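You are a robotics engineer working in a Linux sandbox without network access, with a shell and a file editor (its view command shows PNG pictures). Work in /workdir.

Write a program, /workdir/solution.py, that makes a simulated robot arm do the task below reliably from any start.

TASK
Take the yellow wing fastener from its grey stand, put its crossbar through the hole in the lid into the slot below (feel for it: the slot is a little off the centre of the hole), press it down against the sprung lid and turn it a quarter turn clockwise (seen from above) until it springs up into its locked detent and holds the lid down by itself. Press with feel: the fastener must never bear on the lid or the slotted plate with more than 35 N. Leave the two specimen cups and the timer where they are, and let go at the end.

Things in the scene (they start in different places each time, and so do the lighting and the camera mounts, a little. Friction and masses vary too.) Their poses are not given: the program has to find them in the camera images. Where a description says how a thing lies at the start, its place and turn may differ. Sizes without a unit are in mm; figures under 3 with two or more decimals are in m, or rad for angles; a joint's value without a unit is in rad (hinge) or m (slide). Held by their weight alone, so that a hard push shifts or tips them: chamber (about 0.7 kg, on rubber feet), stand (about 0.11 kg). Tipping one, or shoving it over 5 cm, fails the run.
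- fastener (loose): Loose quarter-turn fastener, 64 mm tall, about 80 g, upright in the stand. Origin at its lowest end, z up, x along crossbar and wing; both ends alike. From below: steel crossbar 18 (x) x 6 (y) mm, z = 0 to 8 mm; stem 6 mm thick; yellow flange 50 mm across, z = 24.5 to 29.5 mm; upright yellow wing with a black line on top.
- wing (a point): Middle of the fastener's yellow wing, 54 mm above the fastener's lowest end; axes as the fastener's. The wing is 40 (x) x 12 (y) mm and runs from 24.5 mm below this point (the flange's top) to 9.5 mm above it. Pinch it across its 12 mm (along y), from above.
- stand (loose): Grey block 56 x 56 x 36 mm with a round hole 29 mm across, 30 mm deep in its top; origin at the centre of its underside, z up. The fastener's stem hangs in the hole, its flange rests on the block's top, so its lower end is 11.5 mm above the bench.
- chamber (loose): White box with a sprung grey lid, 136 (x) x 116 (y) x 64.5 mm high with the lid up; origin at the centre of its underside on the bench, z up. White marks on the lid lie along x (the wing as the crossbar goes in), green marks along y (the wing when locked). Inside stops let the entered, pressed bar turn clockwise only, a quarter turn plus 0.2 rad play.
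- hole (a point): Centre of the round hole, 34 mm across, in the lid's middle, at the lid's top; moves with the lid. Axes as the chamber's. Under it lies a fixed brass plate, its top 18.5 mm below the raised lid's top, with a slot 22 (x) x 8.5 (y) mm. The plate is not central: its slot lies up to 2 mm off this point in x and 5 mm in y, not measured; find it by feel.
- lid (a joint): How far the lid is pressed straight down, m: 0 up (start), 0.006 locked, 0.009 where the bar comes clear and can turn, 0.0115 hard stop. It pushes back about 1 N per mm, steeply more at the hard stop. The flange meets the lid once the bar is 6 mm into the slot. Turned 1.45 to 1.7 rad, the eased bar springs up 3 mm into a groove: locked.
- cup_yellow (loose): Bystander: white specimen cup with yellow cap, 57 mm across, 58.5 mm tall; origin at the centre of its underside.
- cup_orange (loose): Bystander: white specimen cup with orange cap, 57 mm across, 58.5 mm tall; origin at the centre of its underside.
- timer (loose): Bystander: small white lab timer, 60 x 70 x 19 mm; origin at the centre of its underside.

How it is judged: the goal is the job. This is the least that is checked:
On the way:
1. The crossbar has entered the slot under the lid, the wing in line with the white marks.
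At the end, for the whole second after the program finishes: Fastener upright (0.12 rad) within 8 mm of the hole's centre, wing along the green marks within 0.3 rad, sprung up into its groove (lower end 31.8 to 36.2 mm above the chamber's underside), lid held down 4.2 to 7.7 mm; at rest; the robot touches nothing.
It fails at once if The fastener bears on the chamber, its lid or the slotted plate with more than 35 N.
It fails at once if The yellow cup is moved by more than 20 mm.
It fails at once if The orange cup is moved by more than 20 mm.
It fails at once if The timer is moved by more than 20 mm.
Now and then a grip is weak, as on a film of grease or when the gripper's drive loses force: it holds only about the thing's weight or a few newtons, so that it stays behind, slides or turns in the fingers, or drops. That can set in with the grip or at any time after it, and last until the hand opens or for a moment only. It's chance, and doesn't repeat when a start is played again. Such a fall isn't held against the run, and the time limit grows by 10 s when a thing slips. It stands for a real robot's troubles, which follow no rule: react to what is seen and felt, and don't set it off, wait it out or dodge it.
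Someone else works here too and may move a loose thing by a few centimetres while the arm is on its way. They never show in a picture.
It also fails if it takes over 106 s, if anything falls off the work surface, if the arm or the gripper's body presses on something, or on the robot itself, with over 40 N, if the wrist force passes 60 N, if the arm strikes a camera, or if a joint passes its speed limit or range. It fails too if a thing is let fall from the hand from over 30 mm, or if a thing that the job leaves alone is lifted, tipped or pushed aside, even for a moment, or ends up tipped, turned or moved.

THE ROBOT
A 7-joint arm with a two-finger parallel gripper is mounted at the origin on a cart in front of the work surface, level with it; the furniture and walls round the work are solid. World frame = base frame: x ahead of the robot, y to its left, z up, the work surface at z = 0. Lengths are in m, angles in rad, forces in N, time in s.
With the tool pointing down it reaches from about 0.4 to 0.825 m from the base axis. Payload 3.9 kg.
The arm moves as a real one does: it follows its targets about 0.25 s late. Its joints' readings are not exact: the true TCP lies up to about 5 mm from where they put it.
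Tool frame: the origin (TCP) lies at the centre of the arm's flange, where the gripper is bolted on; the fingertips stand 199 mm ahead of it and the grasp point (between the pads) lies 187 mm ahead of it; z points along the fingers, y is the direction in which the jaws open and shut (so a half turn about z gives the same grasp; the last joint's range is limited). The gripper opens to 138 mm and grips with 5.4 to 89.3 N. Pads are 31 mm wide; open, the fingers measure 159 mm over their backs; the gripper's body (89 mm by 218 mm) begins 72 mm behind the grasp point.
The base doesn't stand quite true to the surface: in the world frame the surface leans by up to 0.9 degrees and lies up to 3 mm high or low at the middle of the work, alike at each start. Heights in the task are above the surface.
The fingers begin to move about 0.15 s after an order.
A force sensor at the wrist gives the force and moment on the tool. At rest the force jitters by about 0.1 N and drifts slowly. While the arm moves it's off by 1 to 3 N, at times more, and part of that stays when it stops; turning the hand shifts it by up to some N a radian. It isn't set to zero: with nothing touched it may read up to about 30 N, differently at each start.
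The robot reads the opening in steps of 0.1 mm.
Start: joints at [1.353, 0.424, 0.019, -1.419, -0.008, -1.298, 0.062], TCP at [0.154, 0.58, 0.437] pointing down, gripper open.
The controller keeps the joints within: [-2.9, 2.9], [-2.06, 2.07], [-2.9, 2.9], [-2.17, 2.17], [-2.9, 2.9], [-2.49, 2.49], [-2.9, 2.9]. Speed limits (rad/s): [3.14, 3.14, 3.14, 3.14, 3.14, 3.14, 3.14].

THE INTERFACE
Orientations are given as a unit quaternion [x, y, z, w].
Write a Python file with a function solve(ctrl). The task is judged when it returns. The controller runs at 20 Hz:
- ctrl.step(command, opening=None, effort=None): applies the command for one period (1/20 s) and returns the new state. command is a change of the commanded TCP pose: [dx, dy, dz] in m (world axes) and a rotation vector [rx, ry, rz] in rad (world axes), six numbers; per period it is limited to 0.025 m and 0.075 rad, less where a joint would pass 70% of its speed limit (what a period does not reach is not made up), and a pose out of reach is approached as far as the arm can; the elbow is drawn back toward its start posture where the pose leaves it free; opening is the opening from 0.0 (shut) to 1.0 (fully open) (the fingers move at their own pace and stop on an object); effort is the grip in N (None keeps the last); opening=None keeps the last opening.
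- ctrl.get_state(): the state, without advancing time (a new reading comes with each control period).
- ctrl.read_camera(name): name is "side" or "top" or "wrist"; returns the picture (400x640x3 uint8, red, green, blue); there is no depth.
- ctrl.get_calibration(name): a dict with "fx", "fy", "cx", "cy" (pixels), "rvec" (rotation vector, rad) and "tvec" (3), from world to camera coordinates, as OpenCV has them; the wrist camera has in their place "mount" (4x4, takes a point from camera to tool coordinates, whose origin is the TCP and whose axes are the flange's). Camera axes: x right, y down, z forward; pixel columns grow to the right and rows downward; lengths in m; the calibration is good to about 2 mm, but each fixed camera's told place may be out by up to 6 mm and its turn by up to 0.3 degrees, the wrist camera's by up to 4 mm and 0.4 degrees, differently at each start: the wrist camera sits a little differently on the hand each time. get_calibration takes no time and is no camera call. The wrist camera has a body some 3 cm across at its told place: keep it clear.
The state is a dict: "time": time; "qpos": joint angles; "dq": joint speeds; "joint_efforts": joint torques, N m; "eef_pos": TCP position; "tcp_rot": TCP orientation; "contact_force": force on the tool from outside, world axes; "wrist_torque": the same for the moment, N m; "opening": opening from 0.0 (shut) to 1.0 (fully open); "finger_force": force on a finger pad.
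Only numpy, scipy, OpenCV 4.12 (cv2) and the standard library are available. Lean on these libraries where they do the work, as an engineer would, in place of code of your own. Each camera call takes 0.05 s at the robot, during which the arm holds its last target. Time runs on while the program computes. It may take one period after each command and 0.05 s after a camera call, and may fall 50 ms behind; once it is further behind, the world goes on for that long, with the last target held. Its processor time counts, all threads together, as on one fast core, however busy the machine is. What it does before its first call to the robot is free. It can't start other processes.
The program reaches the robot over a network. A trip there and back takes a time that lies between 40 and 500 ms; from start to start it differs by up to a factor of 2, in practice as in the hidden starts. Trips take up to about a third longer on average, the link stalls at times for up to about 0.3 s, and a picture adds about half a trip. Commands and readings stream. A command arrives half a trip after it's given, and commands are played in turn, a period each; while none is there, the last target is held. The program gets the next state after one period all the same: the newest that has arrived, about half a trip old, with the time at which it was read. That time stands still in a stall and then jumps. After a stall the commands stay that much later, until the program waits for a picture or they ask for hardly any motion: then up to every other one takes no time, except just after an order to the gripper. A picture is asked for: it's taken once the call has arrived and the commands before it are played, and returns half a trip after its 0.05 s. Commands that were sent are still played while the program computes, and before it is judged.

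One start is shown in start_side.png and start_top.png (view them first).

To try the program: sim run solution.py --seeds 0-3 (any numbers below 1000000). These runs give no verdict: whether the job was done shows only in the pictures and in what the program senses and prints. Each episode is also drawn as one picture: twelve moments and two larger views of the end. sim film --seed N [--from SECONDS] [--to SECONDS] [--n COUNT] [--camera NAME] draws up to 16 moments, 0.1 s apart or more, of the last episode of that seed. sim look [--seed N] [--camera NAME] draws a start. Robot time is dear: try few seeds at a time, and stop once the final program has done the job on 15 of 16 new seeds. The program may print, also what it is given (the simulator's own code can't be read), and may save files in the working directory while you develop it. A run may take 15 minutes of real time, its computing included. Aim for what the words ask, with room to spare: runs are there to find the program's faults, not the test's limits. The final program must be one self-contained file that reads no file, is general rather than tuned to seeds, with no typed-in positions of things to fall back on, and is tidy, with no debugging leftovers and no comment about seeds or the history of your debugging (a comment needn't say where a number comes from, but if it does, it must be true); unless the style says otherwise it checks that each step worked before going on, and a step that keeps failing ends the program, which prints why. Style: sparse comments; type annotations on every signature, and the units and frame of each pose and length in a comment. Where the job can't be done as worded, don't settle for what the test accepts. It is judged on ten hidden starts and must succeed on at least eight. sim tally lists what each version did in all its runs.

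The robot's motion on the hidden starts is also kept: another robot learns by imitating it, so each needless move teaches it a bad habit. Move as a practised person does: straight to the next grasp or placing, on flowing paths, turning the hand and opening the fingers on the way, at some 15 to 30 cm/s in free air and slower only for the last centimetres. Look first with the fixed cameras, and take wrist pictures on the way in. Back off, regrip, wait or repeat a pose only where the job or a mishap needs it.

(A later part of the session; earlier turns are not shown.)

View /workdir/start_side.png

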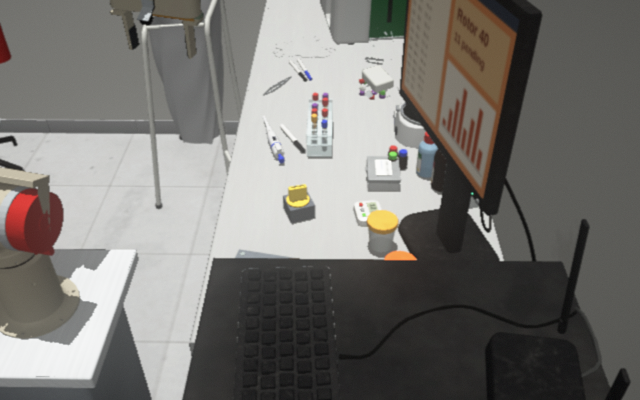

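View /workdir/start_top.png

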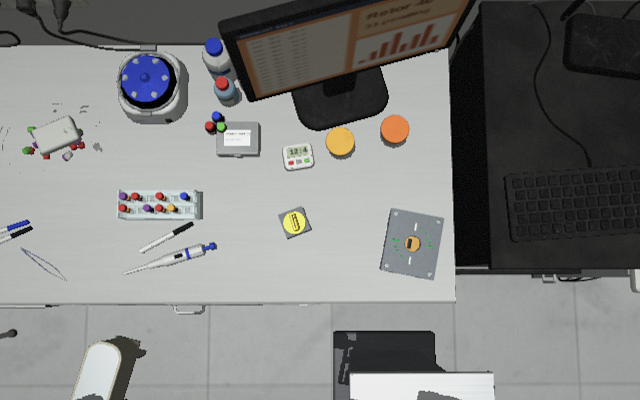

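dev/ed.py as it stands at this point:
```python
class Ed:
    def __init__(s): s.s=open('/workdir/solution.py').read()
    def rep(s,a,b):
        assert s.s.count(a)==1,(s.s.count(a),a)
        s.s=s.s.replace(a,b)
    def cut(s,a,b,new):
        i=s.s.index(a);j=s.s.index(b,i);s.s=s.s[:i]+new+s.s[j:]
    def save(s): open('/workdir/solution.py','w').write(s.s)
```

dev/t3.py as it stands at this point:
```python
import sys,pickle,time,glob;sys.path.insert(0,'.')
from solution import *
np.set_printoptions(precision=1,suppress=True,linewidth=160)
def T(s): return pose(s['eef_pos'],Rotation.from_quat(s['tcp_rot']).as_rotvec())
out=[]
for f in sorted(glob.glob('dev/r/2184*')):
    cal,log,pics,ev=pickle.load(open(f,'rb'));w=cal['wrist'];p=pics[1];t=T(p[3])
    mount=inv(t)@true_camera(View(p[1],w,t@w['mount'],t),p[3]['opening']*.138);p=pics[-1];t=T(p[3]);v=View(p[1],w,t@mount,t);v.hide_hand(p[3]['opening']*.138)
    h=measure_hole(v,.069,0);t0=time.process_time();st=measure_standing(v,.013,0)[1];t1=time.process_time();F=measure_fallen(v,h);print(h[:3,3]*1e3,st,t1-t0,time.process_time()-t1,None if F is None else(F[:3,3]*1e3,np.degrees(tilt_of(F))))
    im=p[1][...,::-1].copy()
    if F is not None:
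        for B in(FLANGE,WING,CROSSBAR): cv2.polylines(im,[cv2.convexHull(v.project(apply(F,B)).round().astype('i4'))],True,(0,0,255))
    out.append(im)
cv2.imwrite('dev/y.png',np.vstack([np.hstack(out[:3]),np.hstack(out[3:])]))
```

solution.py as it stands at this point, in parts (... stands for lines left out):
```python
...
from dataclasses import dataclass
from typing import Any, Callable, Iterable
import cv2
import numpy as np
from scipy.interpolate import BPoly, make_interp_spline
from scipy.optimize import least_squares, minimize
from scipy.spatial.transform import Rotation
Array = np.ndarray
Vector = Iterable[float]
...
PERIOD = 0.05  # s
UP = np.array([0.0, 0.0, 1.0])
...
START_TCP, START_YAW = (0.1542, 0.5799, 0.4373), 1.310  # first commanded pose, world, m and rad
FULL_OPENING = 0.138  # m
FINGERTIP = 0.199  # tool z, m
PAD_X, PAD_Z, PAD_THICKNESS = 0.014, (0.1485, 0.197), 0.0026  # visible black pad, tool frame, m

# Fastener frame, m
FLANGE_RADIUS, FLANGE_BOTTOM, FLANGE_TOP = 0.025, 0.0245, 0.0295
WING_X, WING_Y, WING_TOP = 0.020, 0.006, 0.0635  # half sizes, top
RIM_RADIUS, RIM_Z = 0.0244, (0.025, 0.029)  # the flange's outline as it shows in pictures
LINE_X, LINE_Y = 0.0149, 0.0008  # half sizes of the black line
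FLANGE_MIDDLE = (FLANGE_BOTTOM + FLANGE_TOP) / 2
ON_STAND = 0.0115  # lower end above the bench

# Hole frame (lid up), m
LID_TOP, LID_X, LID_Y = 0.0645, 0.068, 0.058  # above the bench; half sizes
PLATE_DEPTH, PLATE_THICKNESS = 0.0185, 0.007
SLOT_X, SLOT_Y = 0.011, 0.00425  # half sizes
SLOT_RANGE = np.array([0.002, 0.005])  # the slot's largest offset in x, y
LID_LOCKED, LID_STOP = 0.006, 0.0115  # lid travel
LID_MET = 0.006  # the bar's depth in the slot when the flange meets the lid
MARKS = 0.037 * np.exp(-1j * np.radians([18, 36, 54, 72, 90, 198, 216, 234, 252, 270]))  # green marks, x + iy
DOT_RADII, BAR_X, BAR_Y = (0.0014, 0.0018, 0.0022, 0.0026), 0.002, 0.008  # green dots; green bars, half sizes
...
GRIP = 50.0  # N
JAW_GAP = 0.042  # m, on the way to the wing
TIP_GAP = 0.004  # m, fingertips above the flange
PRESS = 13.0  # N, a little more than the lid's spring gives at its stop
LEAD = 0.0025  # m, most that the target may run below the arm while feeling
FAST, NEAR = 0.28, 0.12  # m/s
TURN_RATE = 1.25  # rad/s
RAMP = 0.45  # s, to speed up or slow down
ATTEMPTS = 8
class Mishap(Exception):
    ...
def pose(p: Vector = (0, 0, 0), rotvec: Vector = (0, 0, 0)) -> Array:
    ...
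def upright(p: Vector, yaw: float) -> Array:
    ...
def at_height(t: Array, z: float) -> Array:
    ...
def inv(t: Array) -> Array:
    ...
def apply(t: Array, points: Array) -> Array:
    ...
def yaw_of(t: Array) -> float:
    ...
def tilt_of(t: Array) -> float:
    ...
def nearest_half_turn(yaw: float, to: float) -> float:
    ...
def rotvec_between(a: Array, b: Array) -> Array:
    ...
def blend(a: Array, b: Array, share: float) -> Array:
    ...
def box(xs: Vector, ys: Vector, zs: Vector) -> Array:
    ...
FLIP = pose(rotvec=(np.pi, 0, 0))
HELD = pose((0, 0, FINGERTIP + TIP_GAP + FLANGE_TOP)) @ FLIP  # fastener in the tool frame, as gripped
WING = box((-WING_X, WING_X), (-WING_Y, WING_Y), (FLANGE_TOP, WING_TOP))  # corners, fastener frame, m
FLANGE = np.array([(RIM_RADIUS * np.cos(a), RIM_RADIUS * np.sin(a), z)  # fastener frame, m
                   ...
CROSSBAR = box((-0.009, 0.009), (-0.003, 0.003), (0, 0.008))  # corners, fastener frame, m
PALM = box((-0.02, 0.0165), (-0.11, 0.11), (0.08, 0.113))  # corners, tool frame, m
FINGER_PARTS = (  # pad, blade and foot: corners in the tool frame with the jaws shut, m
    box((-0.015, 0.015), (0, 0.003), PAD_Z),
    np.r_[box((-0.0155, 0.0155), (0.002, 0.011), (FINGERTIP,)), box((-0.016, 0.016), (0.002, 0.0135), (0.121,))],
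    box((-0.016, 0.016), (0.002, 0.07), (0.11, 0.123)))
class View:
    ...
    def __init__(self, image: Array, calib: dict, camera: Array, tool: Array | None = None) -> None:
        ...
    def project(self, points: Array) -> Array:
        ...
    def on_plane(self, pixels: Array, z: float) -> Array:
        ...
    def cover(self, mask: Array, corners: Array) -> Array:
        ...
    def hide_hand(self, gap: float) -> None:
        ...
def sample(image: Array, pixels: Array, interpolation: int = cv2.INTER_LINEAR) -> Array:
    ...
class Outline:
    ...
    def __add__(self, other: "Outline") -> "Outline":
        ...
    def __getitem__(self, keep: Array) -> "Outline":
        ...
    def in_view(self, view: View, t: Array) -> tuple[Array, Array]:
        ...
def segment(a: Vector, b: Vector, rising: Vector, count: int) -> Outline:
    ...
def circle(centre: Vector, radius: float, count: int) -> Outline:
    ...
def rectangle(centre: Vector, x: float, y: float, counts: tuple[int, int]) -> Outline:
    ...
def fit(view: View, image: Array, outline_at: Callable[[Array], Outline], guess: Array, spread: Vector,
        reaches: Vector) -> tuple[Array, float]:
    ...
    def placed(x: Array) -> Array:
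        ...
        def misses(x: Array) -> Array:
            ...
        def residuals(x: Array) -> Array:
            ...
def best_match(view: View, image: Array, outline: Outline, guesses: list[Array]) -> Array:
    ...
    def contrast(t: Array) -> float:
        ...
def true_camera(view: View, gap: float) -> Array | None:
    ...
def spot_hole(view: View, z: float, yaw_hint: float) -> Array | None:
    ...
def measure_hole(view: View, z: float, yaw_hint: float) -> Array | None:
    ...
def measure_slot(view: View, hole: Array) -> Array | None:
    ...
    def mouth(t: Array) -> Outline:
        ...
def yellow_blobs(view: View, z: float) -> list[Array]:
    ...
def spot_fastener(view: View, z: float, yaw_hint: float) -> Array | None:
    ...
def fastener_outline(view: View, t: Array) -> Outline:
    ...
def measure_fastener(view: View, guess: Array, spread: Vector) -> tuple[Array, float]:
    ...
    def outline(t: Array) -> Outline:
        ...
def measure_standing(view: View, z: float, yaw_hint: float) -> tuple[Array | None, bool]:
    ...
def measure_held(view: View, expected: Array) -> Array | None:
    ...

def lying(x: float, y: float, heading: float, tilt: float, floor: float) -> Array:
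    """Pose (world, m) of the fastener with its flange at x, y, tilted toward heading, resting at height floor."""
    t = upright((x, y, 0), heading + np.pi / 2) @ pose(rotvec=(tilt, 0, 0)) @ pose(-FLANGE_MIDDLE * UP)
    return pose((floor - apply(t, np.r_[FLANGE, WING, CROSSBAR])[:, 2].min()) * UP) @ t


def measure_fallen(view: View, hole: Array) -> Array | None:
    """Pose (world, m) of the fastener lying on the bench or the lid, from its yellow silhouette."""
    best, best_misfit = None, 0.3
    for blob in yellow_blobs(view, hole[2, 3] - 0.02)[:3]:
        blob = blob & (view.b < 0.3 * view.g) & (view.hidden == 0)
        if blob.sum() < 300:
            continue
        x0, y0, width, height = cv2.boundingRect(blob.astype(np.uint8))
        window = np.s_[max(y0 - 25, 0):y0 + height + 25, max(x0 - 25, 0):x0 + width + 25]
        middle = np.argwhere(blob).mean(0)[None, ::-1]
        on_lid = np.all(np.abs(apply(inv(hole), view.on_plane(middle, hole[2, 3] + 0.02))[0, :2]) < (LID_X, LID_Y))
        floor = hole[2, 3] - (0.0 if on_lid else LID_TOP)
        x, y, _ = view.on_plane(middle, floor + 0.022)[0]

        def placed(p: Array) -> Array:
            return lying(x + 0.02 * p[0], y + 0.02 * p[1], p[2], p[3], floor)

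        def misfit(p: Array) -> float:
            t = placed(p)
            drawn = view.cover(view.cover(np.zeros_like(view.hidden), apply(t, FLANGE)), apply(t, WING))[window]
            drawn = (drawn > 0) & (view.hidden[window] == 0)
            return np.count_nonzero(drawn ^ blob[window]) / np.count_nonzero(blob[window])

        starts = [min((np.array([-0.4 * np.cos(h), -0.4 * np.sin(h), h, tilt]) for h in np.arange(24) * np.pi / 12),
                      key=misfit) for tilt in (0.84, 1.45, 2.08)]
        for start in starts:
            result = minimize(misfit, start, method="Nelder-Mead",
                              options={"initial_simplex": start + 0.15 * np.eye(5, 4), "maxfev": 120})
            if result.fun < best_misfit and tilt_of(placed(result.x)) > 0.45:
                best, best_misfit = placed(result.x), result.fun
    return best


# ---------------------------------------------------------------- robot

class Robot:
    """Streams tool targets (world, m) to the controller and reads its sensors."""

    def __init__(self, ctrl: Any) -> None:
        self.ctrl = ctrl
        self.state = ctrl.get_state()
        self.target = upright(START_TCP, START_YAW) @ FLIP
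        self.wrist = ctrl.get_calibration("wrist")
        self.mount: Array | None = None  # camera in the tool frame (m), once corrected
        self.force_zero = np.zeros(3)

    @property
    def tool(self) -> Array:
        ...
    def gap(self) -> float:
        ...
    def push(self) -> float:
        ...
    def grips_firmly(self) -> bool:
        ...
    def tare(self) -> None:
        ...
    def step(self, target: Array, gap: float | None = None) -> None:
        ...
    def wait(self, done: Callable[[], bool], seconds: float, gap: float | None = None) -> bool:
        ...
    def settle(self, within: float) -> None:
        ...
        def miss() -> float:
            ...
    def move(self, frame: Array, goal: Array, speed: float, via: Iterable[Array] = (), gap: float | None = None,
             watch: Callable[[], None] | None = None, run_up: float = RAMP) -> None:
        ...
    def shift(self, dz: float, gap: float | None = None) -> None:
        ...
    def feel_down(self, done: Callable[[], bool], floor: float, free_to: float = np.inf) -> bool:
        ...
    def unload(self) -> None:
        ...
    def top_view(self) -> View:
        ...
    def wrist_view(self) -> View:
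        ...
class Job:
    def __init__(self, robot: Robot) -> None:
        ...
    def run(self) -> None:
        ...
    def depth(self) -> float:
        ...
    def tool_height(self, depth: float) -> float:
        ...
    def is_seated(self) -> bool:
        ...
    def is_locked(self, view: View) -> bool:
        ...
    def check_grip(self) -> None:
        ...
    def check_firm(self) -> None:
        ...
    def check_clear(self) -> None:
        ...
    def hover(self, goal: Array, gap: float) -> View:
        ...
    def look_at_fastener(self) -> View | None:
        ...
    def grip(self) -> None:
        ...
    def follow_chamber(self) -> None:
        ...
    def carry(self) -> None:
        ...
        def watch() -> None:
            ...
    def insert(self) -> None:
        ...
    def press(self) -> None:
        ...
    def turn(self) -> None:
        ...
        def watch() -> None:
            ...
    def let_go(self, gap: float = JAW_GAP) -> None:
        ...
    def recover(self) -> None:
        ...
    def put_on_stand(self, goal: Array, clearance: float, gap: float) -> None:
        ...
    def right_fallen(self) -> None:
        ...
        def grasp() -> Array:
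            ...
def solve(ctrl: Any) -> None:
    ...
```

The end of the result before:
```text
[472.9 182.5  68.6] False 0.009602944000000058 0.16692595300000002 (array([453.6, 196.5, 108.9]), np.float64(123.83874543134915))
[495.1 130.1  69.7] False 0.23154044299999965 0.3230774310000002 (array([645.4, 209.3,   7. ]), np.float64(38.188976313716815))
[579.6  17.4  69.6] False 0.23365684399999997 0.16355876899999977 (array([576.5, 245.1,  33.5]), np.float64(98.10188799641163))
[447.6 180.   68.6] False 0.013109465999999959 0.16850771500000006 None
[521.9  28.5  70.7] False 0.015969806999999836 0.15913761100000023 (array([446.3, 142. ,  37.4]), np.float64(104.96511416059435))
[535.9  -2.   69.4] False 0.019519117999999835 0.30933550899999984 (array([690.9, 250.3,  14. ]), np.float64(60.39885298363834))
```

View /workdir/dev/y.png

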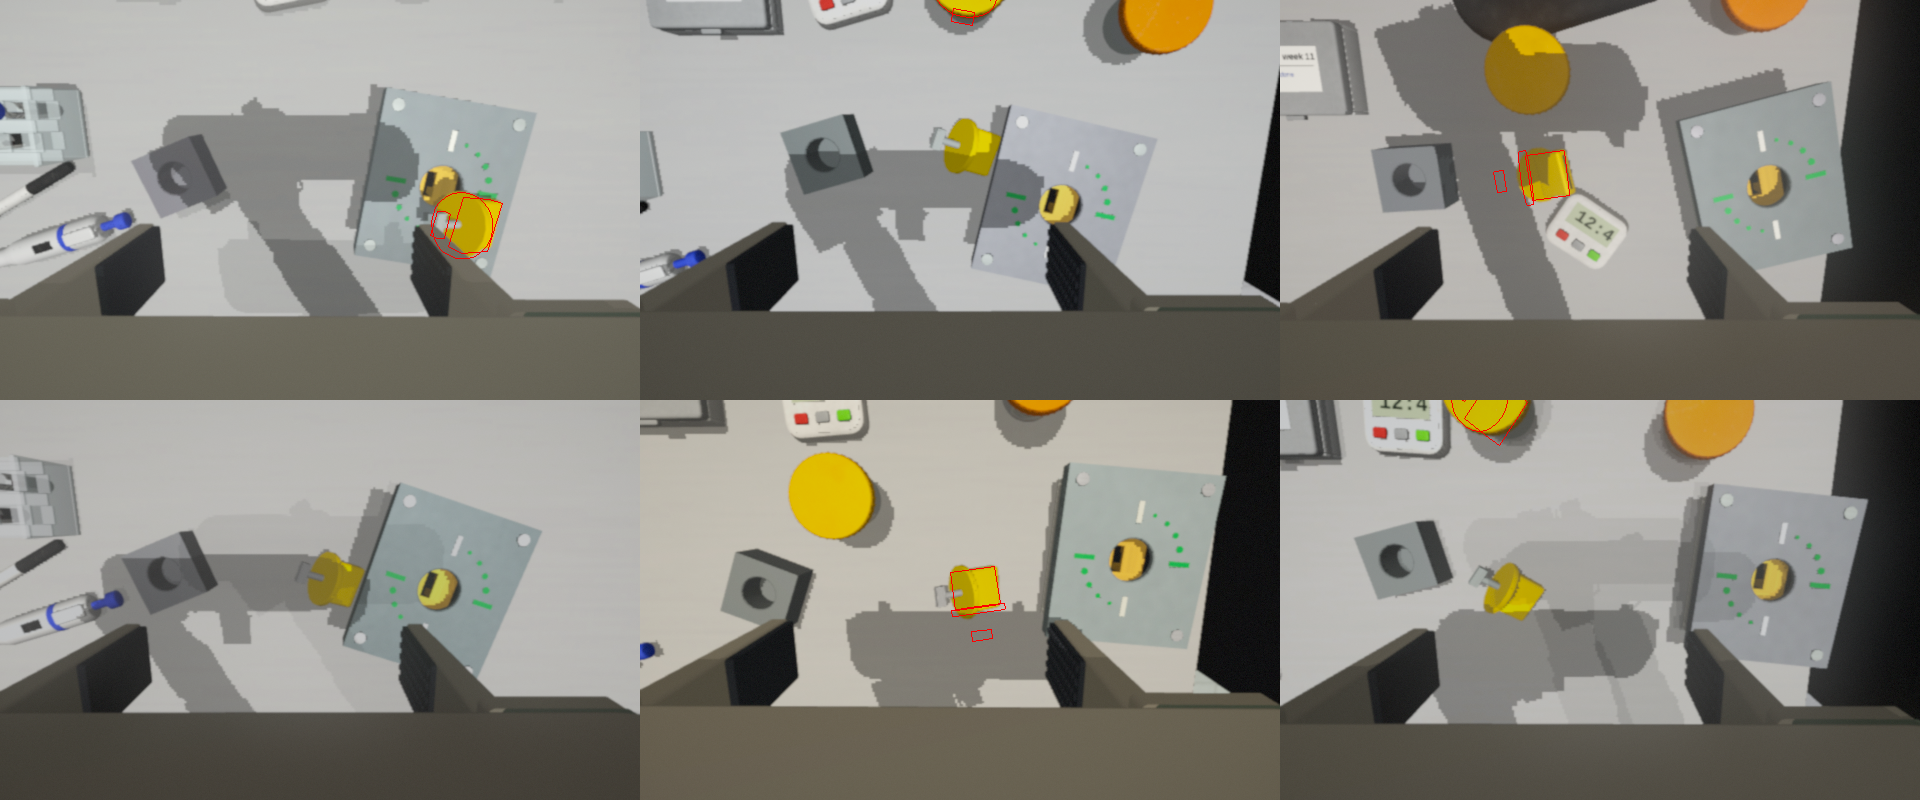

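```bash
cd /workdir; cat > dev/e5.py <<'E'
from ed import Ed
e=Ed()
e.cut("def measure_fallen","# ---------------------------------------------------------------- robot",'''def measure_fallen(view: View, hole: Array) -> Array | None:
    """Pose (world, m) of the fastener lying on the bench or the lid, from its yellow silhouette."""
    for blob in yellow_blobs(view, hole[2, 3] - 0.02):
        blob = (blob & (view.b < 0.35 * view.g) & (view.hidden == 0)).astype(np.uint8)
        blob = cv2.morphologyEx(blob, cv2.MORPH_CLOSE, np.ones((7, 7)))
        x0, y0, width, height = cv2.boundingRect(blob)
        if blob.sum() < 300 or min(x0, y0, blob.shape[1] - x0 - width) < 2:
            continue
        window = np.s_[max(y0 - 30, 0):y0 + height + 30, max(x0 - 30, 0):x0 + width + 30]
        middle = np.argwhere(blob).mean(0)[None, ::-1]
        on_lid = np.all(np.abs(apply(inv(hole), view.on_plane(middle, hole[2, 3] + 0.02))[0, :2]) < (LID_X, LID_Y))
        floor = hole[2, 3] - (0.0 if on_lid else LID_TOP)
        x, y, _ = view.on_plane(middle, floor + 0.022)[0]

        def placed(p: Array) -> Array:
            return lying(x + 0.02 * p[0], y + 0.02 * p[1], p[2], p[3], floor)

        def drawn(p: Array) -> Array:
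            t = placed(p)
            return view.cover(view.cover(np.zeros_like(blob), apply(t, FLANGE)), apply(t, WING))[window] > 0

        def centred(heading: float, tilt: float) -> Array:
            p = np.array([0, 0, heading, tilt])
            pixel = middle + (np.argwhere(blob[window]).mean(0) - np.argwhere(drawn(p)).mean(0))[::-1]
            p[:2] = (view.on_plane(pixel, floor + 0.022)[0, :2] - (x, y)) / 0.02
            return p

        def misfit(p: Array) -> float:
            wrong = (drawn(p) != blob[window]) * np.where(view.hidden[window], 0.3, 1.0)
            return wrong.sum() / np.count_nonzero(blob[window])

        starts = sorted((centred(heading, tilt) for heading in np.arange(30) * np.pi / 15 for tilt in REST_TILTS),
                        key=misfit)[:4]
        best = min((minimize(misfit, start, method="Nelder-Mead",
                             options={"initial_simplex": start + 0.1 * np.eye(5, 4), "maxfev": 100})
                    for start in starts), key=lambda result: result.fun)
        if best.fun < 0.22 and tilt_of(placed(best.x)) > 0.45:
            return placed(best.x)
    return None


''')
e.rep("ON_STAND = 0.0115","REST_TILTS = (0.84, 2.08)  # rad from upright, lying wing up and wing down\nON_STAND = 0.0115")
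e.save()
E
python3 dev/e5.py; python3 dev/t3.py; sim run dev/rec.py --seeds 17
```

View /workdir/dev/y.png

```text
[472.9 182.5  68.6] False 0.01144629500000005 0.366544153 None
[495.1 130.1  69.7] False 0.3405917009999997 0.354809248 (array([547.7, 234.8,  39.2]), np.float64(113.0413202280777))
[579.6  17.4  69.6] False 0.3436097629999999 0.34792231500000037 (array([602.4, 207.6,  57.4]), np.float64(139.64966178884984))
[447.6 180.   68.6] False 0.01692570800000004 0.3549425190000002 (array([405.7, 277.6,  34.2]), np.float64(102.05557949002478))
[521.9  28.5  70.7] False 0.018744669000000158 0.347065014 (array([484.9, 191.4,  34.5]), np.float64(98.09324854498337))
[535.9  -2.   69.4] False 0.02389361999999995 0.36592455300000015 (array([480.1, 238. ,  38.1]), np.float64(110.34830296384314))
seed 17: ran (23.12 s)
  peaks (forces smoothed over 0.04 s; joint_speed as a share of its limit): {'wrist_N': 30.87, 'joint_speed': 0.34}
  printed:
     look_at_fastener 0.2-2.8 [491.1 337.8  14.5 -11.5   2.9  12.3] was [485.5 331.8   0. ] mount [-3.3  0.7  3.2  0.9  2.7 -1.3]
     grip 2.8-4.5 held [ 0.2 -0.   0.6  0.   0.   0. ] hole [516.4  25.3  64.5 -97. ] slot [0. 0.]
     carry 4.5-7.6 held [-0.2 -0.   0.2  1.   2.  -1.8] hole [522.9  25.2  70.1  -1.5  -1.4 -92.2] slot [-1.5  4.1]
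     insert 7.6-10.6 
     press 10.6-11.4 depth 11.4 push 15.8
    Mishap at 11.4 s: the fastener sticks before the lid is down.
     recover 11.4-12.6 
     look_at_fastener 12.6-13.8 [519.6  28.5  43.8 -12.7   1.  -89.9] was [491.1 337.8  12.3] mount [-3.3  0.7  3.2  0.9  2.7 -1.3]
    The lid is held down 1.5 mm, the wing is -1.57 rad off the green marks.
     grip 13.8-15.5 held [-0.   0.  -0.1  0.   0.   0. ] hole [522.3  25.2  70.1 -91.9] slot [-1.5  4.1]
     press 15.5-17.5 depth 18.6 push 13.7
     turn 17.5-20.2 depth 15.3 push 7.2
     look_at_fastener 20.5-21.8 [  519.4    27.8    39.5   -16.3    -4.3 -1666.7] was [491.1 337.8  12.3] mount [-3.3  0.7  3.2  0.9  2.7 -1.3]
    The lid is held down 5.9 mm, the wing is -0.01 rad off the green marks.
    The fastener is locked.
     log /workdir/dev/r/2189310.pkl
seed 17 drawn, picture: /workdir/pics/film_21_17.png
1 run
```

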